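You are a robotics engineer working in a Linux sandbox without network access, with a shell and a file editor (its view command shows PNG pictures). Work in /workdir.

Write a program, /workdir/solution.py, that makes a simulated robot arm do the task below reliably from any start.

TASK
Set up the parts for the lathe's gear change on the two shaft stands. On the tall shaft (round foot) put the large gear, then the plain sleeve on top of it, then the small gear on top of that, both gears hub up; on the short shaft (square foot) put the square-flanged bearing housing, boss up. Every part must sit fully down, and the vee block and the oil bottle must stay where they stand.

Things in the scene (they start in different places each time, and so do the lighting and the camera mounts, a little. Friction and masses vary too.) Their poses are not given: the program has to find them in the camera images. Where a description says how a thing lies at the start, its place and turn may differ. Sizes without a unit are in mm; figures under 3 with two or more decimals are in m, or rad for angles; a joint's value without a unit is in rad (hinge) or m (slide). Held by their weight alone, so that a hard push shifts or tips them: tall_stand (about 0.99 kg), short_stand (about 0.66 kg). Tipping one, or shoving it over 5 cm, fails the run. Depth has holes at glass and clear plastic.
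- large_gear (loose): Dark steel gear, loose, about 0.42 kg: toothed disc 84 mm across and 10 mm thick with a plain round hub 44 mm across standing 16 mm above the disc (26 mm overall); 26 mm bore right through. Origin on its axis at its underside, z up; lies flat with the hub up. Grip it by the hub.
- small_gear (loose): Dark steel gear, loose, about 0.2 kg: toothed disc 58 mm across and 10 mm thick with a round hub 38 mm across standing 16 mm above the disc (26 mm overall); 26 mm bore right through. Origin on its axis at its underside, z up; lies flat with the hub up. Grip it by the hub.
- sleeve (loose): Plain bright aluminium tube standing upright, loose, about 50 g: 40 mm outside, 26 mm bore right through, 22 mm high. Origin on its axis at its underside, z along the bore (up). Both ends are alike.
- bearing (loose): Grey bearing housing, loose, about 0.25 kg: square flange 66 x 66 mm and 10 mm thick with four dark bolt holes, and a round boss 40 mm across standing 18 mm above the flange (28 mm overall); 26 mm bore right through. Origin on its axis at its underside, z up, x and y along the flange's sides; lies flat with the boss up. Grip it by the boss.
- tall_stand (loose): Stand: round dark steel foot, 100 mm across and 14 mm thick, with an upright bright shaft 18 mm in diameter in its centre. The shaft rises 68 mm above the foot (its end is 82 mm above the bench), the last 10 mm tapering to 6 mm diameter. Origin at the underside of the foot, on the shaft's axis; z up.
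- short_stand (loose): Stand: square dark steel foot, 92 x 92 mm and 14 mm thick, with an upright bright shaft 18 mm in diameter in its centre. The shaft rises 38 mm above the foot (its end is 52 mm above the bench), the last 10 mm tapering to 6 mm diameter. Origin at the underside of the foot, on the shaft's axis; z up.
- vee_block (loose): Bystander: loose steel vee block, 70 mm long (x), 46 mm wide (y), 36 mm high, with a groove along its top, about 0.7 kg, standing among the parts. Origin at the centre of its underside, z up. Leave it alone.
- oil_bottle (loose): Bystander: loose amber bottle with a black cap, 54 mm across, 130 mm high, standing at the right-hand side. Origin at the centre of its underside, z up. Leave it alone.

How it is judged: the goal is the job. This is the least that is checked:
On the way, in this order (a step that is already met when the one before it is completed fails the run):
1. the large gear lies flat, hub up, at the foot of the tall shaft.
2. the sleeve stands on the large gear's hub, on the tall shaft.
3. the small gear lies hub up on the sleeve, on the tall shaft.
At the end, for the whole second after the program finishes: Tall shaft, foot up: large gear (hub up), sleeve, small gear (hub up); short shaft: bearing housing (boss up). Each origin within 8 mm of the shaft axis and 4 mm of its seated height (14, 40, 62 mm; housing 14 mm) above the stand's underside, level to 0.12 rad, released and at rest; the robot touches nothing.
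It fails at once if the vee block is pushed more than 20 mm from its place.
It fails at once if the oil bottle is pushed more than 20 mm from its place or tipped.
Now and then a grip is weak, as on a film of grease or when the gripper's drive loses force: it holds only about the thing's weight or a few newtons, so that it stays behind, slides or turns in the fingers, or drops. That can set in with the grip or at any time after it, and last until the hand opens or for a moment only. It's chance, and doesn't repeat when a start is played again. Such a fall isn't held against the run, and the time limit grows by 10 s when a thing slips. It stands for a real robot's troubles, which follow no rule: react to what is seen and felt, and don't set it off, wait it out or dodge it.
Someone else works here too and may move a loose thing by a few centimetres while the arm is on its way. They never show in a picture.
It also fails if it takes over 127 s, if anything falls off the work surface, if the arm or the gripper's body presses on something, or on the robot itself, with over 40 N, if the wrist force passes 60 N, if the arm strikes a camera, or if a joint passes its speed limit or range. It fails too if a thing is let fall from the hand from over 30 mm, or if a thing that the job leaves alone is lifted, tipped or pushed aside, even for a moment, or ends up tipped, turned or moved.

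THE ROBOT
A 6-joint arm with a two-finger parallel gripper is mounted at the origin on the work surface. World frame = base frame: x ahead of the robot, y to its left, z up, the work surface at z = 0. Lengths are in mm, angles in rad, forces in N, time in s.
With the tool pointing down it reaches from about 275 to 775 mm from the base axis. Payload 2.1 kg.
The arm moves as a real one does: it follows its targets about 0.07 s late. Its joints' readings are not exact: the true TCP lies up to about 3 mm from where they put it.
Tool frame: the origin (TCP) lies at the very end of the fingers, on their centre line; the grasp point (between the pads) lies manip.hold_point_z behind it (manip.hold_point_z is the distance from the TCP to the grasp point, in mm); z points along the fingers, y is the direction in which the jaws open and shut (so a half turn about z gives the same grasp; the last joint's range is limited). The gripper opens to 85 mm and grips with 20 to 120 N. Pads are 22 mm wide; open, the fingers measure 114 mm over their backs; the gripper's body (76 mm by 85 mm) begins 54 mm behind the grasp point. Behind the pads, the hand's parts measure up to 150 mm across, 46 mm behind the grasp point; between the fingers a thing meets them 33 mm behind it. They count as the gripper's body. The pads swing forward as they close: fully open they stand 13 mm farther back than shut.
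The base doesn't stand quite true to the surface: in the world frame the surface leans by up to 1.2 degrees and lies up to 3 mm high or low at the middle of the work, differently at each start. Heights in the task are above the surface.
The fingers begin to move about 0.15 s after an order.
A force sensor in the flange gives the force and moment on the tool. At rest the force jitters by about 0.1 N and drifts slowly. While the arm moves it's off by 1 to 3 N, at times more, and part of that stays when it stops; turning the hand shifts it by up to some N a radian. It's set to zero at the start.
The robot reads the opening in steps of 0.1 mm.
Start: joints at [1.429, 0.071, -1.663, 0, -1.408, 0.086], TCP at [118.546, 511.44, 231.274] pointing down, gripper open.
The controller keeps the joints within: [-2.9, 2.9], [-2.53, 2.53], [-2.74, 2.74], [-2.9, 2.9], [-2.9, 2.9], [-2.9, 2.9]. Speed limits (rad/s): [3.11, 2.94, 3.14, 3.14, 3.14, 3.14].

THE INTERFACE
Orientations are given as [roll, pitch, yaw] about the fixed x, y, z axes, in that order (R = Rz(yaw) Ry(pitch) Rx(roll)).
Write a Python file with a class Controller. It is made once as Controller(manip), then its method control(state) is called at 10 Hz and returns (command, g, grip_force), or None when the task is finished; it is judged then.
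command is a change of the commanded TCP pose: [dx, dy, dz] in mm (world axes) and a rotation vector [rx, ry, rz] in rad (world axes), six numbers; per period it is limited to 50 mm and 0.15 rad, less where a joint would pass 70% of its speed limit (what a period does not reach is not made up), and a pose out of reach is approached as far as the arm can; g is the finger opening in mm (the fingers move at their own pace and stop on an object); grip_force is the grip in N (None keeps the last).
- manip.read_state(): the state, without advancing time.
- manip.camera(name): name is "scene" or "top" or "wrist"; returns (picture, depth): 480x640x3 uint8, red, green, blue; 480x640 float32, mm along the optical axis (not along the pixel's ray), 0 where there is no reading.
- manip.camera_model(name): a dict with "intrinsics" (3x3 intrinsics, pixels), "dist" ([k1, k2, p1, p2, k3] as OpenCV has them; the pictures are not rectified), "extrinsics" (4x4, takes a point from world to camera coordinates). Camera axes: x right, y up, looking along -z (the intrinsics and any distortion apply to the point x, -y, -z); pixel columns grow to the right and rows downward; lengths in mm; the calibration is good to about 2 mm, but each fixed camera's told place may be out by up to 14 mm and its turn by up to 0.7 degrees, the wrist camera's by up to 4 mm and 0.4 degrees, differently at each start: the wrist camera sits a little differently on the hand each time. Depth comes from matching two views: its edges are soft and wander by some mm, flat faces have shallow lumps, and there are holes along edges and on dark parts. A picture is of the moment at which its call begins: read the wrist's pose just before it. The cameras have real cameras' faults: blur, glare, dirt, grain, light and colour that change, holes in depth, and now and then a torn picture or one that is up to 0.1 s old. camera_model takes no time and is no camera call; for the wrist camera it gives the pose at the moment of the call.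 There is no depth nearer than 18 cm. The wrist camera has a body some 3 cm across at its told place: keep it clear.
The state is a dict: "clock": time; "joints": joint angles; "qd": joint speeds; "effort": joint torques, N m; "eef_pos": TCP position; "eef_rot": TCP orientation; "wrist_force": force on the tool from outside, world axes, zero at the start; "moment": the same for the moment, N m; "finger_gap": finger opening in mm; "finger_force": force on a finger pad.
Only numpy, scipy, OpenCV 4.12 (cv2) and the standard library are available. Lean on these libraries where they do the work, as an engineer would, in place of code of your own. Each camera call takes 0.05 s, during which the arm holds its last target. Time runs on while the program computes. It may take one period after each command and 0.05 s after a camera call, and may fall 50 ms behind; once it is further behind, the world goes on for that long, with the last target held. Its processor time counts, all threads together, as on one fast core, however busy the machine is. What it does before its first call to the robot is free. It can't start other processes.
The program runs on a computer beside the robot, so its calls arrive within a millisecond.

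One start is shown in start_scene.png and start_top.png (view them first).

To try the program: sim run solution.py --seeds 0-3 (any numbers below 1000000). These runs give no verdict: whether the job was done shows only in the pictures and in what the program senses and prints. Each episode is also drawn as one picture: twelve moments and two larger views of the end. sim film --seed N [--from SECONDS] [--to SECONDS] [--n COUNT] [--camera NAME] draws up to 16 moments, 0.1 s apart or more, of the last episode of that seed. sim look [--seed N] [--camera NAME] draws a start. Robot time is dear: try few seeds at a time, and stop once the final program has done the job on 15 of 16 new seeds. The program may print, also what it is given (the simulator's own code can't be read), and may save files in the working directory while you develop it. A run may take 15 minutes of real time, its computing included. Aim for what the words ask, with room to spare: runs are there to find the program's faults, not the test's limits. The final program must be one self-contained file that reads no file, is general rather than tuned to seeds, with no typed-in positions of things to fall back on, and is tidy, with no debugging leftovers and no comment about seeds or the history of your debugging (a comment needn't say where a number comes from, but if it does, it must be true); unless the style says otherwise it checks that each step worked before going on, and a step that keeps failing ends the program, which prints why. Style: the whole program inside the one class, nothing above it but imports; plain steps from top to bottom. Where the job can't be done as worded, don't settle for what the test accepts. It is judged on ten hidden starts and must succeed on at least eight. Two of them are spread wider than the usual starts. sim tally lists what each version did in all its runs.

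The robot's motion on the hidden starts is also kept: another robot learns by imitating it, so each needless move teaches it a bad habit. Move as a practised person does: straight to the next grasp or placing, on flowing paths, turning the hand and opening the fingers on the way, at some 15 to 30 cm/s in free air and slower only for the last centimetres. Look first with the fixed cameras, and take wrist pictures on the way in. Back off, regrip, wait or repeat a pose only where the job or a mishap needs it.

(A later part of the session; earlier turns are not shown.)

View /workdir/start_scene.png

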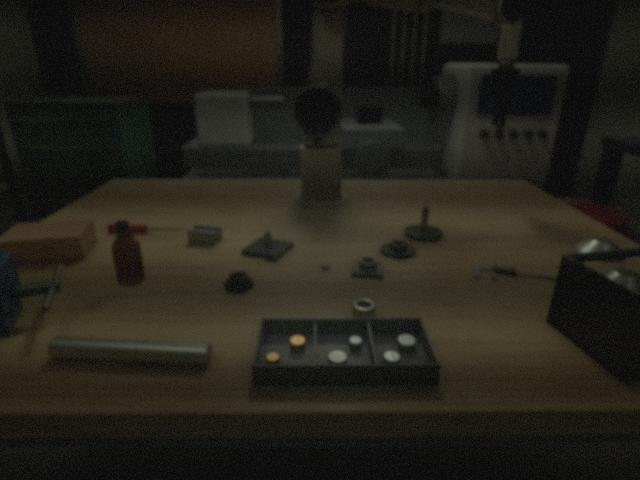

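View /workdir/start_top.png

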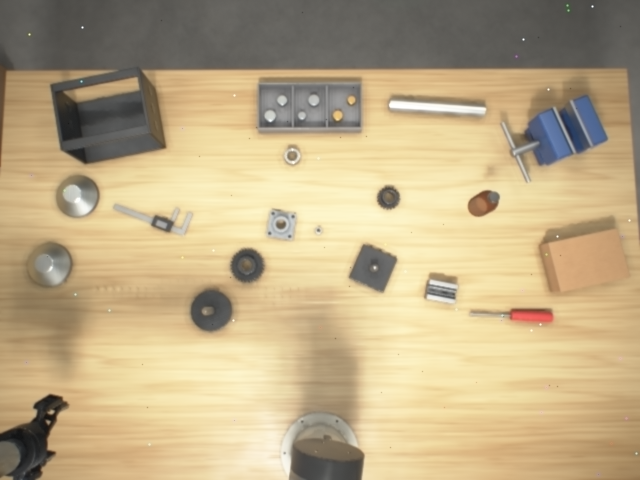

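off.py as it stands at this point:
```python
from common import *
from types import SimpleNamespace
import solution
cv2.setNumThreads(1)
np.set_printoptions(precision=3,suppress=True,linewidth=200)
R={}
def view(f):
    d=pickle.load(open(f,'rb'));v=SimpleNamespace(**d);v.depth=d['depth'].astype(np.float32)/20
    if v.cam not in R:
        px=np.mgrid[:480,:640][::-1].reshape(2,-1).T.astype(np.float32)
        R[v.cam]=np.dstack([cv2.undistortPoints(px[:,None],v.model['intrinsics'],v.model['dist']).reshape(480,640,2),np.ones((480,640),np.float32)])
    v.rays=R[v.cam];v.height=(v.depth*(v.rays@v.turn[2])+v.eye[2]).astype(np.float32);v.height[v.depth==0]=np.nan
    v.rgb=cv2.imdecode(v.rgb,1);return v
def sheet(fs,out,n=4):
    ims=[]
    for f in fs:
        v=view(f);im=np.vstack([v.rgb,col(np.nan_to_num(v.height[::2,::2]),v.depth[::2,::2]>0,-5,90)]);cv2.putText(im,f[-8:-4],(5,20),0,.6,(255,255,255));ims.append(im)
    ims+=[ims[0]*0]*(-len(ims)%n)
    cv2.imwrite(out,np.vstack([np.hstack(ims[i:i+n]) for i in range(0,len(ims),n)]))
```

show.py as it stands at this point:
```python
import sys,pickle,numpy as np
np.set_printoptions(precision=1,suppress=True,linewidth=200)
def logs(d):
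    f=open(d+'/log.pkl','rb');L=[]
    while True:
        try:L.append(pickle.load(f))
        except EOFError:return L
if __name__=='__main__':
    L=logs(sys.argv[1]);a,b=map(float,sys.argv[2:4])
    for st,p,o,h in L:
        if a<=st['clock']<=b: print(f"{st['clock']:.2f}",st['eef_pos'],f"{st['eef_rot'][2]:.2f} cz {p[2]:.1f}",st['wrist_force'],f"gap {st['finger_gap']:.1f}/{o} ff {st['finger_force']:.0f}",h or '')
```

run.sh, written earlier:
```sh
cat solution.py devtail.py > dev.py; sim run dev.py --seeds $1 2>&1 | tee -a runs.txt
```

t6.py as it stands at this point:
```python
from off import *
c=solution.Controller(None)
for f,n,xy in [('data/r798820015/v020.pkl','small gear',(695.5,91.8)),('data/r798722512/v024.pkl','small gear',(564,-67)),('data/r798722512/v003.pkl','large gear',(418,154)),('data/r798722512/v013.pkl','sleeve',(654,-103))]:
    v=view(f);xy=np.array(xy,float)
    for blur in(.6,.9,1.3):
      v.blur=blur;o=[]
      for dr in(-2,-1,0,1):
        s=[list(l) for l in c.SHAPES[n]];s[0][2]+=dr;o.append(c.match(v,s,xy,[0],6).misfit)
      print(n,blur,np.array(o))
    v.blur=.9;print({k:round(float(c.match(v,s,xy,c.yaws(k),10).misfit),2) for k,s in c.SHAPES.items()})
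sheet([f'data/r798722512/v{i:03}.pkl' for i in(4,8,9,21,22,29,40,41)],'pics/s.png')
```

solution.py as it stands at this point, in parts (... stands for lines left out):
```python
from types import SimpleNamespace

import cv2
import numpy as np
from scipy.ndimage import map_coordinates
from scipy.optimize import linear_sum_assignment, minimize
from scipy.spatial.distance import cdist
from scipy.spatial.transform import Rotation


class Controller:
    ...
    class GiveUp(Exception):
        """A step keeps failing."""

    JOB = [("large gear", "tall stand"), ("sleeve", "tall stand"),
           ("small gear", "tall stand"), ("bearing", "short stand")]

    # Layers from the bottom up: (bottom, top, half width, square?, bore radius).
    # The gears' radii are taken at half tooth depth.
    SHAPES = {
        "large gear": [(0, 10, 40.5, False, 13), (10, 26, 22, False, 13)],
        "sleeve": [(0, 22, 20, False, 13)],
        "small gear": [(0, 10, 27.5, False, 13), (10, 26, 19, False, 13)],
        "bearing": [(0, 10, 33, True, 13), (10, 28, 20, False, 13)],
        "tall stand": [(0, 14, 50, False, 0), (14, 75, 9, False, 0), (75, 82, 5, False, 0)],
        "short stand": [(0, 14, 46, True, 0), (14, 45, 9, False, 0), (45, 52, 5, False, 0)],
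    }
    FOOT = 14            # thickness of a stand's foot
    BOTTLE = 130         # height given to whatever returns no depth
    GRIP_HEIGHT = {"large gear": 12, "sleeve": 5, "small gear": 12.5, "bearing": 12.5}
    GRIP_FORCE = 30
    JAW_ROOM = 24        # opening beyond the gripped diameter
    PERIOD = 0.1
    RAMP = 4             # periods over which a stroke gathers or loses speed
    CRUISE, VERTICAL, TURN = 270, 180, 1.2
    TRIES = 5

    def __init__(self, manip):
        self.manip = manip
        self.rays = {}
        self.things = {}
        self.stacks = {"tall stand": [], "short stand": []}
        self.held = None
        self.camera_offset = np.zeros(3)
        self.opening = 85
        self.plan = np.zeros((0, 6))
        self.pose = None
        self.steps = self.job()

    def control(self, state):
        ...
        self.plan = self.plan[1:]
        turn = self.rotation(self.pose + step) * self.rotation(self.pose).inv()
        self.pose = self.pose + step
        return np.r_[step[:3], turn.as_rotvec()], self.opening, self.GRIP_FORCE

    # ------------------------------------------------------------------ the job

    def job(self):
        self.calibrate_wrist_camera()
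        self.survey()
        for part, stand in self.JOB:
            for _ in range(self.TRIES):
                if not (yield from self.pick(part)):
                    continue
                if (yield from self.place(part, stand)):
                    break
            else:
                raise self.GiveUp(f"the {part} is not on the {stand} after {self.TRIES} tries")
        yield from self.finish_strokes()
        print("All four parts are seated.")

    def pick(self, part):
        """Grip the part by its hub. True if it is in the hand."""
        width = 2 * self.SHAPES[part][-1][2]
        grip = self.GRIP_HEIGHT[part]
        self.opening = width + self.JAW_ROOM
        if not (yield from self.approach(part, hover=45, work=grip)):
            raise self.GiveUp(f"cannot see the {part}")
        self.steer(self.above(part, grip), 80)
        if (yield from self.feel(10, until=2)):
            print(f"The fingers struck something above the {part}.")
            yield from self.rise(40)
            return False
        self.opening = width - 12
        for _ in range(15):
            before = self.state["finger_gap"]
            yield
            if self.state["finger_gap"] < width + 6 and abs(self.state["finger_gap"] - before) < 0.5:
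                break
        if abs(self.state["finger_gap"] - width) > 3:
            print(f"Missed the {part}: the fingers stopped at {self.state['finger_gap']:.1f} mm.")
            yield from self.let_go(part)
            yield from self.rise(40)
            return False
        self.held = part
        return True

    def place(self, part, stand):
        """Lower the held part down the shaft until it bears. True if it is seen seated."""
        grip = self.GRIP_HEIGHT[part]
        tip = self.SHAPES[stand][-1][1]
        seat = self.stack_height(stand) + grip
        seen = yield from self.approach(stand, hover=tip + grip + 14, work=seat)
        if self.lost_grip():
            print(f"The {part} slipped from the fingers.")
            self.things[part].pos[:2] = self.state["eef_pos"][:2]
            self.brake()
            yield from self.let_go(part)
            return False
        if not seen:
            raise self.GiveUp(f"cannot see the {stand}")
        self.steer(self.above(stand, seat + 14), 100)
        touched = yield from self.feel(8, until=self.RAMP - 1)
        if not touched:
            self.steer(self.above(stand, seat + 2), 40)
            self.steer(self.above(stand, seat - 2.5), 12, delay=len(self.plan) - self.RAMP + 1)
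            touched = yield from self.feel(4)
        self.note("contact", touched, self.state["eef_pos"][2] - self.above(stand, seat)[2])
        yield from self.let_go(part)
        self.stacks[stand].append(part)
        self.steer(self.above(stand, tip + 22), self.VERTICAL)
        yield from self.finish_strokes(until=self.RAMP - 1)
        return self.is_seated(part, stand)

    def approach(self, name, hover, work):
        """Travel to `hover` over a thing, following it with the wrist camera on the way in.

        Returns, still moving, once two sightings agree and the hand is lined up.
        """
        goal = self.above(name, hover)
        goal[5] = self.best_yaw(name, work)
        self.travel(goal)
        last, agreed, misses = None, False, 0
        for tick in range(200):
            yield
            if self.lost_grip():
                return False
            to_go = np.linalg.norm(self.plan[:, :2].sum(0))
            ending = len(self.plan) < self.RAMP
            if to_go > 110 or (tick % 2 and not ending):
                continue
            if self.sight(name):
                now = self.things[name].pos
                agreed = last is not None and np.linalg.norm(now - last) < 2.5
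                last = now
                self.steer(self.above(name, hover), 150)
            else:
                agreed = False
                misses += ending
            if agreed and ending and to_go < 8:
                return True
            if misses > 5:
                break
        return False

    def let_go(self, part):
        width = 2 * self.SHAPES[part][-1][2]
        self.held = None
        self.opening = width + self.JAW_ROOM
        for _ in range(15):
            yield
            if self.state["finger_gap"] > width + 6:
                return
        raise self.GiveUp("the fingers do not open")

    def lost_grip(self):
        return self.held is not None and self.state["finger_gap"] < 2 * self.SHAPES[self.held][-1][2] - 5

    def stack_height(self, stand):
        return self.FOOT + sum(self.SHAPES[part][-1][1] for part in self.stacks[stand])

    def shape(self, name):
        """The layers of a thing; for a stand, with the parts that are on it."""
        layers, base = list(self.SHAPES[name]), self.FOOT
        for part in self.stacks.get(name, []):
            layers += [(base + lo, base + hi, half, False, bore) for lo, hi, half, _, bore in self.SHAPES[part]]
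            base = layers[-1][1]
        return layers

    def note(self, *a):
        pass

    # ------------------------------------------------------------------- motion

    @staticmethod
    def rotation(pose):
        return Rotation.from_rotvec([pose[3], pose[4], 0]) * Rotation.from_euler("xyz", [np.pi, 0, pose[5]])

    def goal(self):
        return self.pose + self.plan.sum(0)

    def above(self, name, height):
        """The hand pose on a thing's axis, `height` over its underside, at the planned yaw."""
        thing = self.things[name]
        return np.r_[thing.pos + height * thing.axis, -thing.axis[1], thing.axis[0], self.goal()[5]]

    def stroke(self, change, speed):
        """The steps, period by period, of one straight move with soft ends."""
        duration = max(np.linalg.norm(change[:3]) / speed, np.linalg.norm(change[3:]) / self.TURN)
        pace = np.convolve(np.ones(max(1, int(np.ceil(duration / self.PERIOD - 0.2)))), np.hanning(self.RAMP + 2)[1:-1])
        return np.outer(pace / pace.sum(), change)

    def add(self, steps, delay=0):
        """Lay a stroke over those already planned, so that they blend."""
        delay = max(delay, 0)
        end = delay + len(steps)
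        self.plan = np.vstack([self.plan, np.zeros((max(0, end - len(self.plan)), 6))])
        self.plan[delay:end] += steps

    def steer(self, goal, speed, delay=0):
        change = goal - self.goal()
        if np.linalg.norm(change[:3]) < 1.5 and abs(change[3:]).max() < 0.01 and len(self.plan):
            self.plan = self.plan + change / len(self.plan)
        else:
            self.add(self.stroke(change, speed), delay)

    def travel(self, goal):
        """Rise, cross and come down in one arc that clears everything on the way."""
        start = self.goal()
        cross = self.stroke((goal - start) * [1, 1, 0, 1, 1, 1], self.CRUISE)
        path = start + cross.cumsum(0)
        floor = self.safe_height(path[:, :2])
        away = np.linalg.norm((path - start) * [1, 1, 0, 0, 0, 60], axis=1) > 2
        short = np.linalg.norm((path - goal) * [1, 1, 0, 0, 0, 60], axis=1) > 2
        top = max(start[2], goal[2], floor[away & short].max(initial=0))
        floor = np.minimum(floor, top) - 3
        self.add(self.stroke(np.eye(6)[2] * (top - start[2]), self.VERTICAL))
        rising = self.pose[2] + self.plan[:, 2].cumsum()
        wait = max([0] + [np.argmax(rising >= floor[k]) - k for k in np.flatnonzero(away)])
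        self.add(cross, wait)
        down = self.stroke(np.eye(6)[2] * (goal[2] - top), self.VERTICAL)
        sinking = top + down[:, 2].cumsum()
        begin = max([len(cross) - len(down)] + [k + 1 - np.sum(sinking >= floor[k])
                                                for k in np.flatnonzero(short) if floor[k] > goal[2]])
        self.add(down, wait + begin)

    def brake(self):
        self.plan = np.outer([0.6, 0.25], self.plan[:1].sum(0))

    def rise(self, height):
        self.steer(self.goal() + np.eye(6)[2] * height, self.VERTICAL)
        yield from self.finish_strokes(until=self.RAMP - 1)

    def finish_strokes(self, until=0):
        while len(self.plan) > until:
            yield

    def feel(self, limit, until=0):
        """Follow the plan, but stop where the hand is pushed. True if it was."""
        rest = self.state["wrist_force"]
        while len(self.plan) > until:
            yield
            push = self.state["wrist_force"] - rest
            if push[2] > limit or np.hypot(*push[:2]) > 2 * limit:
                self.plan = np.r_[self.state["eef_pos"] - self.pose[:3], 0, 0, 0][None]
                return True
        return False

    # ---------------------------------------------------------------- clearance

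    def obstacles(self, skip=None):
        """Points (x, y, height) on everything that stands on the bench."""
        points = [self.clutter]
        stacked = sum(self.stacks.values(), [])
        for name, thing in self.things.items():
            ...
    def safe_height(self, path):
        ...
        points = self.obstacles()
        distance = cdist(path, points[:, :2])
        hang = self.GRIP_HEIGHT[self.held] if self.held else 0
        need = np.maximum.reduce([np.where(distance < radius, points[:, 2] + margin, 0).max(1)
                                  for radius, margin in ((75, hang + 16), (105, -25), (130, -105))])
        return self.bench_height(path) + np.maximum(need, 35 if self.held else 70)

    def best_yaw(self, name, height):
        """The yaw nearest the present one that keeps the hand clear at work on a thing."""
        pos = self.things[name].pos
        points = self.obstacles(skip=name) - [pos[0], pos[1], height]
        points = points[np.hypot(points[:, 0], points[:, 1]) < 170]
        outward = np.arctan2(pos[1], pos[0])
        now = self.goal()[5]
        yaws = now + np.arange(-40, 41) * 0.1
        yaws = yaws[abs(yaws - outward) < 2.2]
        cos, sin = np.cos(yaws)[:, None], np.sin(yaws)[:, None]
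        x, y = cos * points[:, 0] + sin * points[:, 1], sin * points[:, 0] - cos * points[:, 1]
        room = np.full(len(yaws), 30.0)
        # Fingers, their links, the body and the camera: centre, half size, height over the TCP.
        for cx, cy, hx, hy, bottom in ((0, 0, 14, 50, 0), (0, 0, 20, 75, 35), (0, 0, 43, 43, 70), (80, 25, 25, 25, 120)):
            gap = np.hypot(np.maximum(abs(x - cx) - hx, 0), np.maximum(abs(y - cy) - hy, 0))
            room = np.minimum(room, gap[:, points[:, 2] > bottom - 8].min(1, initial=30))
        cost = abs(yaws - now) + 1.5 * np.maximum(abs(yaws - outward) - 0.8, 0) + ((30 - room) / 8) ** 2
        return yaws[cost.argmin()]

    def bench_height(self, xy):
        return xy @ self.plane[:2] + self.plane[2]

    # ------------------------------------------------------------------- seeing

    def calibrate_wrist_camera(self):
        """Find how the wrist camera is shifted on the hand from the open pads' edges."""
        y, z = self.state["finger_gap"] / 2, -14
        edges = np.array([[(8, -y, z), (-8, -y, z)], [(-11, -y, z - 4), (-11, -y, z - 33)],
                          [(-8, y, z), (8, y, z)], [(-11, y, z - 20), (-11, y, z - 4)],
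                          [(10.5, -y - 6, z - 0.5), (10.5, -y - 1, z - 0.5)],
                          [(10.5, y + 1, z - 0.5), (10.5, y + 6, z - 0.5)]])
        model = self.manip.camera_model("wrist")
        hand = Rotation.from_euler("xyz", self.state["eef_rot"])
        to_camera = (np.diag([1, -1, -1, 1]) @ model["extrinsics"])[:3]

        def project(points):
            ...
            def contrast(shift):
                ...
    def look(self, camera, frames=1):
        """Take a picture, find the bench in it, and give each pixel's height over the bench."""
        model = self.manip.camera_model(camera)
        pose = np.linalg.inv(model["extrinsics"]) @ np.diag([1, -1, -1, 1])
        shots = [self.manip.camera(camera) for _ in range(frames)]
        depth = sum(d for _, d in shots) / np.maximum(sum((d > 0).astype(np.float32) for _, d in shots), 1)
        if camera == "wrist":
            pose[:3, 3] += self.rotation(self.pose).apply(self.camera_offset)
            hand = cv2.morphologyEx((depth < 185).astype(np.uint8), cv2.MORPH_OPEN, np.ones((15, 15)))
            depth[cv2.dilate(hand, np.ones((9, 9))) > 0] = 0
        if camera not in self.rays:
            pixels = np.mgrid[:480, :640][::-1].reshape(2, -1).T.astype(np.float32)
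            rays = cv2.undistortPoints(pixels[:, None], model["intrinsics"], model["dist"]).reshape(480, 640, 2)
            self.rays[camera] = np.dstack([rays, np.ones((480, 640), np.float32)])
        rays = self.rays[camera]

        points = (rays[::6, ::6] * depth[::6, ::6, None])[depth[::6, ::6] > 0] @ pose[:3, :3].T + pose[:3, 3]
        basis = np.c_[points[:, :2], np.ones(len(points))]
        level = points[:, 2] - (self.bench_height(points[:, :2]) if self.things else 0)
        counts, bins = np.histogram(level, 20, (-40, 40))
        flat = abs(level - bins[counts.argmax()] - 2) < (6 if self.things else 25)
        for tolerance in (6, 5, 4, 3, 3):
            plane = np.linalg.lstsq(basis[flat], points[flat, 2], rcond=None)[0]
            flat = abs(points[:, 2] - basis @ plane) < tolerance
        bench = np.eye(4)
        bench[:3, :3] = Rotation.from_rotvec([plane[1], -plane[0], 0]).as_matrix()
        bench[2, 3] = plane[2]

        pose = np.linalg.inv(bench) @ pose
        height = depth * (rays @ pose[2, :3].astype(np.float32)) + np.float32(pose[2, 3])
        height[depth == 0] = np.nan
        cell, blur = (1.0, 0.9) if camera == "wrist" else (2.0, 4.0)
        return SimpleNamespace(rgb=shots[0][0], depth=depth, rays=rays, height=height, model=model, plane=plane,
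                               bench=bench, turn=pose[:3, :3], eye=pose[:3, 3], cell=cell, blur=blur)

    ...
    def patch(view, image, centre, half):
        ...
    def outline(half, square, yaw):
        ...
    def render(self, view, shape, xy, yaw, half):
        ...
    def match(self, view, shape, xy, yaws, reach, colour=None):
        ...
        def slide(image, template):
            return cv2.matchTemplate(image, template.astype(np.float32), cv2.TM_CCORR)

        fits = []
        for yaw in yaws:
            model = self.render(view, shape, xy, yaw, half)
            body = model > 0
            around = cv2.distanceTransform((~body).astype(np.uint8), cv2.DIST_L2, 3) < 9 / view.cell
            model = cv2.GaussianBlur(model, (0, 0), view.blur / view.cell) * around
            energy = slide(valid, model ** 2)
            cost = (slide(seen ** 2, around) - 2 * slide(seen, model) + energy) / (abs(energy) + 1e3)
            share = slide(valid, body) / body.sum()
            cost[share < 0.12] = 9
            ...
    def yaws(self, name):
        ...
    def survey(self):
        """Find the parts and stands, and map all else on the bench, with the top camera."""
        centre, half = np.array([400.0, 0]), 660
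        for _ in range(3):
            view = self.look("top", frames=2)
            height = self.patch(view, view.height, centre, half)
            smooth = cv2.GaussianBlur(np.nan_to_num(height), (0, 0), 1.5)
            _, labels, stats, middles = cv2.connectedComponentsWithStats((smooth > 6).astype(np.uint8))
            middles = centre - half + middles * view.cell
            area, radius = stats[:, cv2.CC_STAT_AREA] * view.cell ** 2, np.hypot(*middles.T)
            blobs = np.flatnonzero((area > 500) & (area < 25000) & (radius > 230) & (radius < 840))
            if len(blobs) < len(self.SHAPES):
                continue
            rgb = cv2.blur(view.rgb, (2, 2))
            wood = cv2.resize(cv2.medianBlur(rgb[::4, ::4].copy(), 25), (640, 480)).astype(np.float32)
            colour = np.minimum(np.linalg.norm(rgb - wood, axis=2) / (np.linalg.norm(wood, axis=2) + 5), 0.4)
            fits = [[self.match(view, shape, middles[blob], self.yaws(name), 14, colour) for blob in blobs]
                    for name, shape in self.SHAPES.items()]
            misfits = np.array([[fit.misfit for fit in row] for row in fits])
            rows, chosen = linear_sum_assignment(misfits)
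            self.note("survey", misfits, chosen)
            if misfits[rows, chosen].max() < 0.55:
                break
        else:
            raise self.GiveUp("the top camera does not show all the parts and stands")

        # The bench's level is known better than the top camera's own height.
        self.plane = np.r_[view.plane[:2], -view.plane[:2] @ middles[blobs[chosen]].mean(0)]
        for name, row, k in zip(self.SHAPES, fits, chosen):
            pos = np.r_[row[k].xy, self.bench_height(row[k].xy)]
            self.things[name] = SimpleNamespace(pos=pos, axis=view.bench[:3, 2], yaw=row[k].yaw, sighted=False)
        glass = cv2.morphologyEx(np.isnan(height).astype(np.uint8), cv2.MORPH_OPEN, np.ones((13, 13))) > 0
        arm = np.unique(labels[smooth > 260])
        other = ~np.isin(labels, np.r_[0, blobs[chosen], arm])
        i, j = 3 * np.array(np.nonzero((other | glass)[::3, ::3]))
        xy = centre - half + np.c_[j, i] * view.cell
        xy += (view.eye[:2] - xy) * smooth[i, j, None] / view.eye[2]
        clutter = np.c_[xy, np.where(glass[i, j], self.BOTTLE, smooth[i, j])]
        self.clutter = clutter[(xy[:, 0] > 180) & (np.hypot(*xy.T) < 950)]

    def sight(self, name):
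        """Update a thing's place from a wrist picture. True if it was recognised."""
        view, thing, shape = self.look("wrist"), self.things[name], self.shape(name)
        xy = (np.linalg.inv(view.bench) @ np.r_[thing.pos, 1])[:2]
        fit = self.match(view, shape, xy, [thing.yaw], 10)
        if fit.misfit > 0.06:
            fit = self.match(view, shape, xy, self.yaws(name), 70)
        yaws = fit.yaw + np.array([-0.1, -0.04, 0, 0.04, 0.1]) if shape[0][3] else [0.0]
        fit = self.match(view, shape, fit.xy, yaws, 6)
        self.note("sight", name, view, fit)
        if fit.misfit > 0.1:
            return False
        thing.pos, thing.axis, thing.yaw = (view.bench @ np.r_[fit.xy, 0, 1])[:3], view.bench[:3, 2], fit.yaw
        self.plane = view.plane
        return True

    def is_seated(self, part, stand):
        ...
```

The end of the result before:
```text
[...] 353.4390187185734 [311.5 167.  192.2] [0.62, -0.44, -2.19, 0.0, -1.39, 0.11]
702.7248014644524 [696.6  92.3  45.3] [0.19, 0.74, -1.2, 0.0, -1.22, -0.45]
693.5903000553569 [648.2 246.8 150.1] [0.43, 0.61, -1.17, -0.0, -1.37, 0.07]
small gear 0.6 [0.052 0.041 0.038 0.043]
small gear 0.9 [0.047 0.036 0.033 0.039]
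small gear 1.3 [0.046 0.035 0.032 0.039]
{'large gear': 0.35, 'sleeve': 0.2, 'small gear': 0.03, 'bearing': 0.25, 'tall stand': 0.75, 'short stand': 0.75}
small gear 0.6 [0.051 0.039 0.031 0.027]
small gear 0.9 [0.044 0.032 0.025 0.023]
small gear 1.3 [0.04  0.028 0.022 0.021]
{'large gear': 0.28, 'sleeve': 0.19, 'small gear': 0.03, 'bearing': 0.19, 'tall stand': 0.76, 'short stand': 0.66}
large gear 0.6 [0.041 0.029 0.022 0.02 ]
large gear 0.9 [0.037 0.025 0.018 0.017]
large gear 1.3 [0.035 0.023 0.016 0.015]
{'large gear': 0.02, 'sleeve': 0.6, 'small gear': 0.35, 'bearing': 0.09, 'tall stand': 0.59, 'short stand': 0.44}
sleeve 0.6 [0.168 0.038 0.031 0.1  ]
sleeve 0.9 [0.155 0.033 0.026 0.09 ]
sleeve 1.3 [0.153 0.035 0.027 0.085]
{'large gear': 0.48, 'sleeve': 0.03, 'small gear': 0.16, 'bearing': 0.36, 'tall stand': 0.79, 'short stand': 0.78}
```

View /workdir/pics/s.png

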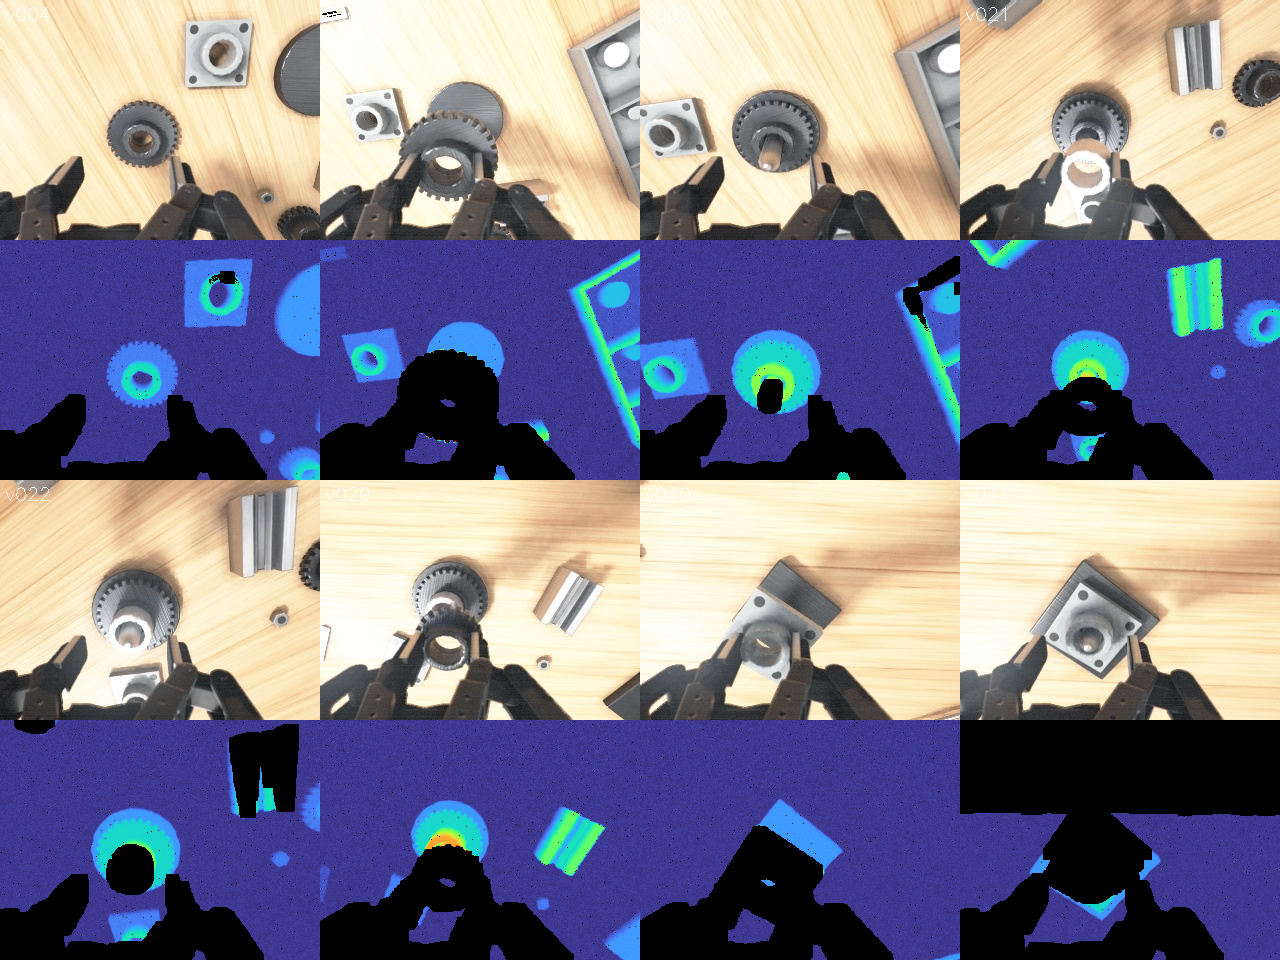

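```bash
cd /workdir; python3 - <<'E'
s=open('solution.py').read()
def between(a,b,new):
    global s
    i=s.index(a);j=s.index(b,i) if b else len(s);s=s[:i]+new+s[j:]
def rep(a,b):
    global s
    assert s.count(a)==1,(a,s.count(a));s=s.replace(a,b)
rep("import map_coordinates","import distance_transform_edt, map_coordinates")
rep("GRIP_FORCE = 30","GRIP_FORCE = 24")
rep("JAW_ROOM = 24 ","JAW_ROOM = 22 ")
rep("270, 180, 1.2","255, 170, 1.2")
rep("(0, 10, 40.5,","(0, 10, 41,");rep("(0, 10, 27.5,","(0, 10, 28,")
rep("    # The gears' radii are taken at half tooth depth.\n","    # The gears' radii are a little under their tooth tips.\n")
rep("(1.0, 0.9) if","(1.0, 1.1) if")
rep("        self.held = None\n        self.camera_offset","        self.held = None\n        self.map_errors = []\n        self.camera_offset")
between("    def job(self):","    def stack_height",'''    def job(self):
        self.calibrate_wrist_camera()
        self.survey()
        for part, stand in self.JOB:
            for _ in range(self.TRIES):
                if (yield from self.pick(part)) and (yield from self.place(part, stand)):
                    break
            else:
                raise self.GiveUp(f"the {part} is not on the {stand} after {self.TRIES} tries")
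        yield from self.follow()
        print("All four parts are seated.")

    def pick(self, part):
        """Grip a part by its hub. True if it is firmly in the hand."""
        width, grip = self.width(part), self.GRIP_HEIGHT[part]
        self.opening = width + self.JAW_ROOM
        yield from self.approach(part, hover=48, work=grip)
        self.steer(self.above(part, grip), 80)
        if (yield from self.follow(until=2, force_limit=10)):
            print(f"The fingers met something on the way down to the {part}.")
        else:
            for _ in range(2):
                yield from self.close_on(part)
                fits = abs(self.state["finger_gap"] - width) < 4
                if fits and self.grip_is_firm():
                    self.held = part
                    return True
                print(f"No firm grip on the {part}.")
                yield from self.let_go(part)
                if not fits:
                    break
        self.steer(self.above(part, 80), self.VERTICAL)
        yield from self.follow(until=self.RAMP - 1)
        return False

    def place(self, part, stand):
        """Put the held part down its shaft. True if it is then seen to be seated."""
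        grip, tip = self.GRIP_HEIGHT[part], self.SHAPES[stand][-1][1]
        seat = self.stack_height(stand) + grip
        hover = tip + grip + 15
        yield from self.approach(stand, hover, work=seat)
        if not self.lost_grip():
            short = yield from self.lower(stand, seat)
            if short > 18 and not self.lost_grip():
                print(f"The {part} does not go down the shaft; setting it down to grip it afresh.")
                self.steer(self.above(stand, hover), self.VERTICAL)
                yield from self.follow(until=self.RAMP - 1)
                yield from self.set_down(part)
                return False

        dropped = self.lost_grip()
        self.things[part].pos = self.on_bench(self.state["eef_pos"][:2])
        if dropped:
            print(f"The {part} slipped from the fingers.")
            self.brake()
        yield from self.let_go(part)
        if np.linalg.norm((self.things[part].pos - self.things[stand].pos)[:2]) < 35:
            if (yield from self.leave_and_check(part, stand)):
                self.stacks[stand].append(part)
                return True
            print(f"The {part} is not seated on the {stand}.")
        yield from self.search(part)
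        return False

    def set_down(self, part):
        """Stand the held part on the nearest clear piece of bench."""
        here = self.state["eef_pos"][:2]
        spots = here + np.mgrid[-300:301:20, -300:301:20].reshape(2, -1).T
        spots = spots[(abs(np.hypot(*spots.T) - 520) < 180) & (spots[:, 0] > 280)]
        points = self.obstacles()
        room = (cdist(spots, points[:, :2]) - points[:, 2] / 2).min(1)
        spot = spots[np.argmin(np.linalg.norm(spots - here, axis=1) + 20 * np.maximum(65 - room, 0))]
        self.things[part].pos, self.things[part].axis = self.on_bench(spot), self.bench_normal()
        self.travel(self.above(part, 60))
        yield from self.follow(until=self.RAMP - 1)
        if not self.lost_grip():
            yield from self.lower(part, self.GRIP_HEIGHT[part], overshoot=8)
        yield from self.let_go(part)
        self.steer(self.above(part, 80), self.VERTICAL)
        yield from self.follow(until=self.RAMP - 1)
        yield from self.search(part)

    def approach(self, name, hover, work):
        """Travel to `hover` over a thing, following it with the wrist camera on the way in.

        Returns, still moving, once two sightings agree and the hand is lined up, or
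        as soon as a carried part is lost. `work` is the height the hand will go down to.
        """
        thing = self.things[name]
        for _ in range(self.TRIES):
            self.travel(self.above(name, hover, self.best_yaw(name, work)))
            agreed, misses = False, 0
            for tick in range(80):
                yield
                if self.lost_grip():
                    return
                to_go = np.linalg.norm(self.plan[:, :2].sum(0))
                ending = len(self.plan) < self.RAMP
                if to_go > 110 or (tick % 2 and not ending):
                    continue
                before, expected = thing.pos, 12 if self.map_errors else 35
                if not self.sight(name):
                    agreed, misses = False, misses + ending
                    if misses > 2:
                        yield from self.search(name)
                        break
                    continue
                shift = np.linalg.norm(thing.pos - before)
                if np.linalg.norm((thing.pos - before)[:2]) > expected + 0.1 * to_go:
                    self.note("moved", name, thing.pos - before)
                    self.brake()
                    break
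                self.steer(self.above(name, hover), 150)
                if agreed and shift < 2.5 and ending and to_go < 10:
                    return
                agreed = True
        raise self.GiveUp(f"the {name} cannot be located steadily")

    def search(self, name):
        """Look for a thing that is not where it was expected, from higher up if need be."""
        for height, reach in ((None, 90), (150, 120), (270, 220)):
            if height:
                yaw = self.goal()[5]
                goal = np.r_[self.things[name].pos[:2] - 40 * np.array([np.cos(yaw), np.sin(yaw)]), height, 0, 0, yaw]
                goal[:2] *= np.clip(np.hypot(*goal[:2]), 290, 720) / np.hypot(*goal[:2])
                self.travel(goal)
                yield from self.follow()
            for _ in range(2 if height else 1):
                if self.lost_grip() or self.sight(name, reach):
                    return
                yield
        raise self.GiveUp(f"the {name} is nowhere to be seen standing upright")

    def lower(self, name, seat, overshoot=3):
        """Lower the held part until it bears or is lost. Returns how far short of `seat` it stopped."""
        self.steer(self.above(name, seat + 18), 120)
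        self.steer(self.above(name, seat + 2), 35, delay=len(self.plan) - self.RAMP + 1)
        self.steer(self.above(name, seat - overshoot), 12, delay=len(self.plan) - self.RAMP + 1)
        level, forces, firm = self.above(name, seat)[2], [self.state["wrist_force"]], True
        while len(self.plan):
            yield
            short = self.state["eef_pos"][2] - level
            push = self.state["wrist_force"] - np.median(forces[-8:], axis=0)
            forces.append(self.state["wrist_force"])
            if self.lost_grip() or push[2] > (9 if short > 6 else 5) or np.hypot(*push[:2]) > 15:
                self.halt()
                break
            if firm and not self.grip_is_firm():
                # Slowly from here: should the part go, the fingers will shut above it.
                firm = False
                self.halt()
                self.steer(self.above(name, seat - overshoot), 25, delay=1)
        self.note("contact", short, push)
        return short

    def leave_and_check(self, part, stand):
        """Draw the open hand up the shaft, and see whether the part's top is at its seated height."""
        top = self.stack_height(stand) + self.SHAPES[part][-1][1]
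        clear = max(self.SHAPES[stand][-1][1] + 20, top + 52)
        self.steer(self.goal() + np.eye(6)[2] * max(0, self.above(stand, clear)[2] - self.goal()[2]), self.VERTICAL)
        yield from self.follow(until=2)
        for _ in range(3):
            view = self.look("wrist")
            points = self.points(view)
            radius = np.linalg.norm(points[:, :2] - self.seen_at(view, stand), axis=1)
            ring = points[(radius > 14) & (radius < self.width(part) / 2), 2]
            self.note("seated", len(ring), np.mean(abs(ring - top) < 3), np.percentile(ring, [25, 50, 75]) - top if len(ring) else 0)
            if len(ring) > 100 and np.mean(abs(ring - top) < 3) > 0.4:
                return True
            yield
        return False

    def close_on(self, part):
        self.opening = self.width(part) - 12
        for tick in range(12):
            before = self.state["finger_gap"]
            yield
            if self.grip_is_firm() or (tick > 3 and abs(self.state["finger_gap"] - before) < 0.3):
                return

    def let_go(self, part):
        self.held = None
        self.opening = self.width(part) + self.JAW_ROOM
        for _ in range(15):
            yield
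            if self.state["finger_gap"] > self.width(part) + 2 and not self.grip_is_firm():
                return
        raise self.GiveUp("the fingers do not open")

    def grip_is_firm(self):
        return self.state["finger_force"] > self.GRIP_FORCE / 2

    def lost_grip(self):
        return self.held is not None and self.state["finger_gap"] < self.width(self.held) - 7

    def width(self, part):
        return 2 * self.SHAPES[part][-1][2]

''')
between("    def above(","    def stroke",'''    def above(self, name, height, yaw=None):
        """The hand pose on a thing's axis, `height` over its underside."""
        thing = self.things[name]
        tilt = np.array([-thing.axis[1], thing.axis[0]]) / np.sinc(np.arccos(min(thing.axis[2], 1)) / np.pi)
        return np.r_[thing.pos + height * thing.axis, tilt, self.goal()[5] if yaw is None else yaw]

''')
rep('''abs(change[3:]).max() < 0.01 and len(self.plan):''','''abs(change[3:]).max() < 0.01 and len(self.plan) > 1:''')
rep('''        path = start + cross.cumsum(0)
''','''        path = start + cross.cumsum(0)
        nearest = path[np.hypot(*path[:, :2].T).argmin(), :2]
        inside = min(310, np.hypot(*start[:2]), np.hypot(*goal[:2])) - np.hypot(*nearest)
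        if inside > 2:  # bow the path out round the base
            progress = np.linalg.norm(path[:, :2] - start[:2], axis=1) / np.linalg.norm(goal[:2] - start[:2])
            path[:, :2] += np.outer(inside * np.sin(np.pi * progress), nearest / np.hypot(*nearest))
            cross = np.diff(path, axis=0, prepend=start[None])
''')
between("    def rise(","    # ---------------------------------------------------------------- clear",'''    def halt(self):
        """Stop where the arm really is, which is a little behind its target."""
        self.plan = np.r_[self.state["eef_pos"] - self.pose[:3], 0, 0, 0][None]

    def follow(self, until=0, force_limit=np.inf):
        """Carry out the plan until only `until` periods are left. True if a push stopped the hand."""
        rest = self.state["wrist_force"]
        while len(self.plan) > until:
            yield
            if np.linalg.norm(self.state["wrist_force"] - rest) > force_limit:
                self.halt()
                return True
        return False

''')
between("    def best_yaw","    # ------------------------------------------------------------------- seeing",'''    def best_yaw(self, name, height):
        """The yaw nearest the present one that keeps the hand clear at work on a thing."""
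        pose = self.above(name, height)
        tilt = Rotation.from_rotvec([pose[3], pose[4], 0])
        points = self.obstacles(skip=name) + [0, 0, self.bench_height(pose[:2])] - pose[:3]
        points = points[np.hypot(points[:, 0], points[:, 1]) < 200] @ tilt.as_matrix()
        outward = np.arctan2(pose[1], pose[0])
        yaws = pose[5] + np.arange(-50, 51) * 0.1
        yaws = yaws[abs(yaws - outward) < 2.2]
        cos, sin = np.cos(yaws)[:, None], np.sin(yaws)[:, None]
        x, y = cos * points[:, 0] + sin * points[:, 1], sin * points[:, 0] - cos * points[:, 1]
        room = np.full(len(yaws), 25.0)
        # Fingers, their links, the body and the camera: centre, half size, height over the TCP.
        for cx, cy, hx, hy, bottom in ((0, 0, 14, 48, 2), (0, 0, 20, 75, 35), (0, 0, 43, 43, 70), (80, 25, 25, 25, 120)):
            gap = np.hypot(np.maximum(abs(x - cx) - hx, 0), np.maximum(abs(y - cy) - hy, 0))
            room = np.minimum(room, gap[:, points[:, 2] > bottom - 8].min(1, initial=25))
        jaw_slope = abs(np.cos(yaws) * pose[3] + np.sin(yaws) * pose[4])
        cost = (abs(yaws - pose[5]) + 1.5 * np.maximum(abs(yaws - outward) - 0.8, 0)
                + ((25 - room) / 8) ** 2 + 10 * np.maximum(jaw_slope - 0.1, 0))
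        return yaws[cost.argmin()]

    def bench_height(self, xy):
        return xy @ self.plane[:2] + self.plane[2]

    def on_bench(self, xy):
        return np.r_[xy, self.bench_height(xy)]

    def bench_normal(self):
        return np.r_[-self.plane[:2], 1] / np.linalg.norm(np.r_[self.plane[:2], 1])

''')
rep('''            pos = np.r_[row[k].xy, self.bench_height(row[k].xy)]
            self.things[name] = SimpleNamespace(pos=pos, axis=view.bench[:3, 2], yaw=row[k].yaw, sighted=False)
''','''            self.things[name] = SimpleNamespace(pos=self.on_bench(row[k].xy), axis=self.bench_normal(),
                                                yaw=row[k].yaw, mapped=row[k].xy, sighted=False)
''')
rep("cost[share < 0.12] = 9","cost[share < (0.15 if reach < 20 else 0.25)] = 9")
rep("depth < 185","depth < 182")
between("    def sight(",None,'''    def sight(self, name, reach=70):
        """Update a thing's pose from a wrist picture. True if it was recognised."""
        view, thing, shape = self.look("wrist"), self.things[name], self.shape(name)
        xy = self.seen_at(view, name)
        fit = self.match(view, shape, xy, [thing.yaw], 10)
        if fit.misfit > 0.05:
            fit = min(fit, self.match(view, shape, xy, self.yaws(name), reach), key=lambda f: f.misfit)
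        for spread in (0.09, 0.03) if shape[0][3] else (0,):
            fit = self.match(view, shape, fit.xy, np.unique(fit.yaw + spread * np.array([-1, 0, 1])), 8)
        self.note("sight", name, view, fit)
        if fit.misfit < (0.1 if name in self.stacks else 0.06):
            origin, axis, thing.yaw = np.r_[fit.xy, 0], np.array([0, 0, 1]), fit.yaw
        elif name not in self.stacks and (found := self.match_askew(view, name, xy, reach)):
            origin, axis = found
        else:
            return False
        thing.pos, thing.axis = (view.bench @ np.r_[origin, 1])[:3], view.bench[:3, :3] @ axis
        self.plane = view.plane
        if not thing.sighted:
            thing.sighted = True
            self.correct_map(thing.pos[:2] - thing.mapped)
        return True

    def correct_map(self, error):
        """Shift what only the top camera has seen by that camera's typical error."""
        if np.linalg.norm(error) > 35:
            return
        before = np.median(self.map_errors, axis=0) if self.map_errors else 0
        self.map_errors.append(error)
        after = np.median(self.map_errors, axis=0)
        self.clutter[:, :2] += after - before
        for thing in self.things.values():
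            if not thing.sighted:
                thing.pos, thing.axis = self.on_bench(thing.mapped + after), self.bench_normal()

    def match_askew(self, view, part, xy, reach):
        """Origin and axis of a part that may lean on something, or None if it is not seen."""
        cell, half = 1.5, reach + 60
        n = int(2 * half / cell)
        points = self.points(view)
        points = points[abs(points[:, :2] - xy).max(1) < half - 2 * cell]
        relief = np.full((n, n), -np.inf)
        np.maximum.at(relief, tuple(np.round((points[:, :2] - xy + half) / cell).astype(int).T), points[:, 2])
        gap, nearest = distance_transform_edt(np.isinf(relief), return_indices=True)
        relief = np.where(gap < 6, relief[tuple(nearest)], 0)

        # Rings of probes about the centre of the part's top: (radius, depth, on a face or in the clear?).
        (_, base, size, square, _), (_, top, hub, _, _) = self.SHAPES[part][0], self.SHAPES[part][-1]
        rings = [(15, 0, 1), (hub - 2, 0, 1), (10.5, 5, 0), (hub + 3, 7, 0),
                 (size * (1.41 if square else 1) + 5, min(top - 6, 20), 0)]
        if size > hub:
            rings += [(size - 4, top - base, 1), ((size + hub) / 2, top - base, 1)]
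        probes = np.vstack([np.c_[self.outline(r, False, 0)[::3], np.full(16, -depth)] for r, depth, _ in rings])
        on_face = np.repeat([face for _, _, face in rings], 16) > 0

        def misfit(centres, tilt, order):
            at = Rotation.from_rotvec([*tilt, 0]).apply(probes)
            cells = (centres[:, None] + at[:, :2] - xy + half) / cell
            error = map_coordinates(relief, cells.transpose(2, 0, 1), order=order) - at[:, 2]
            level = np.median(error[:, :32], axis=1)
            error -= level[:, None]
            return np.tanh(np.where(on_face, abs(error), np.maximum(error, 0)) / 5).mean(1), level

        grid = np.mgrid[0:n:2, 0:n:2].reshape(2, -1).T
        peak = cv2.dilate(relief, np.ones((21, 21)))[tuple(grid.T)]
        centres = grid * cell - half + xy
        likely = (peak > top - 5) & (peak - relief[tuple(grid.T)] > 5) & (abs(centres - xy).max(1) < reach)
        for name in self.things.keys() - {part}:
            taken = self.stack_height(name) if name in self.stacks else self.SHAPES[name][-1][1]
            likely &= (np.linalg.norm(centres - self.seen_at(view, name), axis=1) > 20) | (peak > taken + 12)
        centres = centres[likely]
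        if not len(centres):
            return None
        tilts = [t for t in np.mgrid[-4:5, -4:5].reshape(2, -1).T * 0.16 if np.hypot(*t) < 0.7]
        costs = np.array([misfit(centres, tilt, 0)[0] for tilt in tilts])
        k, i = np.unravel_index(costs.argmin(), costs.shape)
        best = minimize(lambda p: misfit(p[None, :2], p[2:] / 30, 1)[0][0], np.r_[centres[i], tilts[k] * 30],
                        method="Nelder-Mead", options={"xatol": 0.05, "maxfev": 300, "initial_simplex":
                                                       np.r_[centres[i], tilts[k] * 30] + np.eye(5, 4, -1) * 2})
        level = misfit(best.x[None, :2], best.x[2:] / 30, 1)[1][0]
        axis = Rotation.from_rotvec([*best.x[2:] / 30, 0]).apply([0, 0, 1])
        origin = np.r_[best.x[:2], level] - top * axis
        self.note("askew", part, origin, axis, best.fun, len(centres))
        return (origin, axis) if best.fun < 0.19 and origin[2] > -3 else None

    def seen_at(self, view, name):
        """Where a thing is believed to be, in the bench frame of a picture."""
        return (np.linalg.inv(view.bench) @ np.r_[self.things[name].pos, 1])[:2]

    @staticmethod
    def points(view):
        valid = view.depth > 0
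        return (view.rays[valid] * view.depth[valid, None]) @ view.turn.T + view.eye
''')
open('solution.py','w').write(s)
E
cat > t7.py <<'E'
from off import *
import time
class C(solution.Controller):
    def note(s,*a): print('   ',*a)
c=C(None)
for f in ['data/r798820015/v020.pkl','data/r798722512/v024.pkl','data/r798722512/v003.pkl','data/r798722512/v013.pkl','data/r798722512/v033.pkl']:
    v=view(f);c.stacks=v.stacks
    for n in c.GRIP_HEIGHT:
        c.things={};t=time.time()
        r=c.match_askew(v,n,v.st['eef_pos'][:2],90);print(f[-8:],n,r is not None,round(time.time()-t,2))
E
python3 t7.py
```

```text
    askew large gear [696.187  87.517  -1.654] [0.032 0.171 0.985] 0.37910032692405327 420
v020.pkl large gear False 0.11
    askew sleeve [695.396  92.165   3.886] [ 0.004 -0.003  1.   ] 0.062173631738699164 428
v020.pkl sleeve True 0.09
    askew small gear [695.892  91.914   0.122] [-0.001  0.001  1.   ] 0.04208593822338032 420
v020.pkl small gear True 0.1
    askew bearing [695.154  91.355  -2.223] [0.005 0.022 1.   ] 0.16803222302450121 414
v020.pkl bearing True 0.1
    askew large gear [564.595 -65.804  -3.001] [-0.093 -0.028  0.995] 0.3413470849010648 1193
v024.pkl large gear False 0.23
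    askew sleeve [563.479 -67.12    4.163] [0.015 0.007 1.   ] 0.08702538435816813 1228
v024.pkl sleeve True 0.19
    askew small gear [563.951 -67.928   0.291] [0.008 0.008 1.   ] 0.09745917737383167 1193
v024.pkl small gear True 0.23
    askew bearing [563.635 -67.364  -1.901] [0.002 0.014 1.   ] 0.1324522454750535 1167
v024.pkl bearing True 0.22
    askew large gear [418.192 154.433   0.457] [-0.002  0.001  1.   ] 0.036184909177921484 473
v003.pkl large gear True 0.11
    askew sleeve [418.498 153.744   4.589] [-0.002  0.     1.   ] 0.11153073881118655 499
v003.pkl sleeve True 0.1
    askew small gear [419.087 155.353   0.66 ] [-0.002 -0.005  1.   ] 0.28364861399393015 473
v003.pkl small gear False 0.12
    askew bearing [418.869 154.838  -1.154] [-0.021 -0.022  1.   ] 0.17125627836969937 454
v003.pkl bearing True 0.11
    askew large gear [ 655.732 -103.629   -5.524] [-0.083  0.067  0.994] 0.2827504401920915 960
v013.pkl large gear False 0.23
    askew sleeve [ 654.553 -103.185    0.524] [-0.018 -0.014  1.   ] 0.04331430971198341 1028
v013.pkl sleeve True 0.19
    askew small gear [ 653.301 -100.24    -3.553] [ 0.023 -0.062  0.998] 0.18496183378015005 960
v013.pkl small gear False 0.21
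    askew bearing [ 655.163 -103.301   -5.659] [-0.027 -0.02   0.999] 0.18010480894763634 903
v013.pkl bearing False 0.2
    askew large gear [529.404 204.831   0.88 ] [ 0.004 -0.002  1.   ] 0.20030859902716994 942
v033.pkl large gear False 0.21
    askew sleeve [529.806 203.851   6.546] [ 0.02  -0.005  1.   ] 0.06513903110538569 1007
v033.pkl sleeve True 0.18
    askew small gear [527.559 204.387   2.617] [ 0.081 -0.01   0.997] 0.16089751432151708 942
v033.pkl small gear True 0.19
    askew bearing [529.92  204.011   0.56 ] [ 0.012 -0.007  1.   ] 0.06608772827528238 918
v033.pkl bearing True 0.19
```

```bash
cd /workdir; cat > ed.py <<'E'
class Ed:
    def __init__(s): s.s=open('solution.py').read()
    def rep(s,a,b):
        assert s.s.count(a)==1,(a,s.s.count(a));s.s=s.s.replace(a,b)
    def between(s,a,b,new):
        i=s.s.index(a);j=s.s.index(b,i) if b else len(s.s);s.s=s.s[:i]+new+s.s[j:]
    def save(s): open('solution.py','w').write(s.s)
E
python3 - <<'E'
from ed import *
e=Ed()
e.rep("mapped=row[k].xy, sighted=False","mapped=row[k].xy, sighted=False, may_lean=False")
e.rep("""        for height, reach in ((None, 90)""","""        self.things[name].may_lean = name not in self.stacks
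        for height, reach in ((None, 90)""")
e.rep("(0.1 if name in self.stacks else 0.06)","(0.05 if thing.may_lean else 0.08)")
e.rep("elif name not in self.stacks and (found","elif thing.may_lean and (found")
e.rep("""            return np.tanh(np.where(on_face, abs(error), np.maximum(error, 0)) / 5).mean(1), level
""","""            lean = np.hypot(*tilt)
            sunk = np.maximum(top * np.cos(lean) + size * np.sin(lean) - level - 3, 0)
            return np.tanh(np.where(on_face, abs(error), np.maximum(error, 0)) / 5).mean(1) + sunk / 30, level
""")
e.rep("best.fun < 0.19 and origin[2] > -3","best.fun < 0.2")
e.save()
E
cat > summ.py <<'E'
import sys,re
from show import *
txt=open('runs.txt').read();R=re.findall(r'seed (\d+): (?:ran|stopped).*?DIR (\S+)',txt,re.S)[-int(sys.argv[1]):]
for seed,d in R:
    ev=open(d+'/ev.txt').read().splitlines();L=logs(d)
    print('==',seed,d,ev[1])
    mis=[float(re.search(r'mis (\S+)',e)[1]) for e in ev if ' sight ' in e]
    print('  looks',len(mis),'misfit>.04:',[m for m in mis if m>.04])
    print('  contact',[e.split()[3][:4] for e in ev if 'contact' in e],'seated',[e.split()[4][:4] for e in ev if 'seated' in e])
    for e in ev:
        if re.search('moved|askew|inject',e):print('  ',e)
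    w=[(round(st['clock'],1),int(st['eef_pos'][2]),round(st['finger_gap'],1),round(st['finger_force'],1)) for st,p,o,h in L if h and st['finger_force']<18]
    if w:print('  weak',w)
E
bash run.sh 2-7 | grep -v drawn; python3 summ.py 6
```

```text
seed 2: ran (29.63 s, 0.58 s of it while the program computed)
  peaks (forces smoothed over 0.04 s; joint_speed as a share of its limit): {'wrist_N': 14.08, 'joint_speed': 0.31}; upsets: ['large_gear was moved 19 mm at 3.2 s']
  printed:
    DIR data/r210486814
    All four parts are seated.
seed 3: ran (29.98 s, 0.58 s of it while the program computed)
  peaks (forces smoothed over 0.04 s; joint_speed as a share of its limit): {'wrist_N': 19.11, 'joint_speed': 0.25}; upsets: ['large_gear was moved 25 mm at 1.3 s']
  printed:
    DIR data/r210489853
    All four parts are seated.
seed 4: ran (30.09 s, 0.64 s of it while the program computed)
  peaks (forces smoothed over 0.04 s; joint_speed as a share of its limit): {'wrist_N': 16.02, 'joint_speed': 0.29}
  printed:
    DIR data/r210259780
    All four parts are seated.
seed 5: ran (34.0 s, 0.65 s of it while the program computed)
  peaks (forces smoothed over 0.04 s; joint_speed as a share of its limit): {'wrist_N': 19.08, 'joint_speed': 0.28}
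  printed:
    DIR data/r210407195
    The bearing slipped from the fingers.
    All four parts are seated.
seed 6: ran (33.92 s, 0.57 s of it while the program computed)
  peaks (forces smoothed over 0.04 s; joint_speed as a share of its limit): {'wrist_N': 16.03, 'joint_speed': 0.26}
  printed:
    DIR data/r258730485
    All four parts are seated.
seed 7: ran (33.6 s, 0.6 s of it while the program computed)
  peaks (forces smoothed over 0.04 s; joint_speed as a share of its limit): {'wrist_N': 22.92, 'joint_speed': 0.28}
  printed:
    DIR data/r262515321
    All four parts are seated.
6 run
== 2 data/r210486814 0.00 survey [0.1  0.26 0.15 0.1  0.06 0.09]
  looks 28 misfit>.04: [0.05]
  contact ['0.60', '-1.2', '0.33', '0.50'] seated ['0.73', '0.68', '0.64', '0.68']
  weak [(11.8, 22, 39.8, 14.3), (11.9, 39, 39.8, 14.1), (12.0, 58, 39.8, 14.1), (12.1, 76, 39.8, 14.1), (12.2, 92, 39.8, 14.1), (12.3, 103, 39.8, 14.1), (12.4, 109, 39.8, 14.1), (12.6, 108, 39.8, 14.1), (12.7, 108, 39.8, 14.1), (12.9, 107, 39.8, 14.1), (13.0, 105, 39.8, 14.1), (13.1, 103, 39.8, 14.1), (13.2, 98, 39.8, 14.1), (13.3, 88, 39.8, 14.1), (13.4, 78, 39.8, 14.1), (13.5, 69, 39.8, 14.1), (13.6, 63, 39.8, 14.1), (13.7, 60, 39.8, 14.1), (13.8, 57, 39.8, 14.1), (13.9, 54, 39.8, 14.1), (14.0, 51, 39.8, 14.1), (14.1, 49, 39.8, 14.1), (14.2, 48, 39.8, 14.3), (14.3, 47, 39.8, 14.1)]
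== 3 data/r210489853 0.00 survey [0.1  0.22 0.15 0.11 0.07 0.08]
  looks 31 misfit>.04: []
  contact ['0.40', '0.11', '0.25', '0.28'] seated ['0.78', '0.64', '0.67', '0.70']
== 4 data/r210259780 0.00 survey [0.08 0.21 0.17 0.15 0.05 0.05]
  looks 30 misfit>.04: []
  contact ['0.36', '0.20', '0.29', '2.17'] seated ['0.79', '0.73', '0.79', '0.92']
== 5 data/r210407195 0.00 survey [0.11 0.21 0.16 0.11 0.06 0.08]
  looks 36 misfit>.04: [0.042]
  contact ['0.41', '0.10', '0.20', '0.10'] seated ['0.80', '0.67', '0.74', '0.72']
== 6 data/r258730485 0.00 survey [0.07 0.22 0.13 0.1  0.05 0.06]
  looks 28 misfit>.04: []
  contact ['0.44', '0.27', '0.45', '2.01'] seated ['0.72', '0.65', '0.69', '0.69']
== 7 data/r262515321 0.00 survey [0.09 0.19 0.16 0.17 0.06 0.08]
  looks 29 misfit>.04: []
  contact ['0.39', '0.21', '0.42', '0.26'] seated ['0.72', '0.64', '0.66', '0.70']
```

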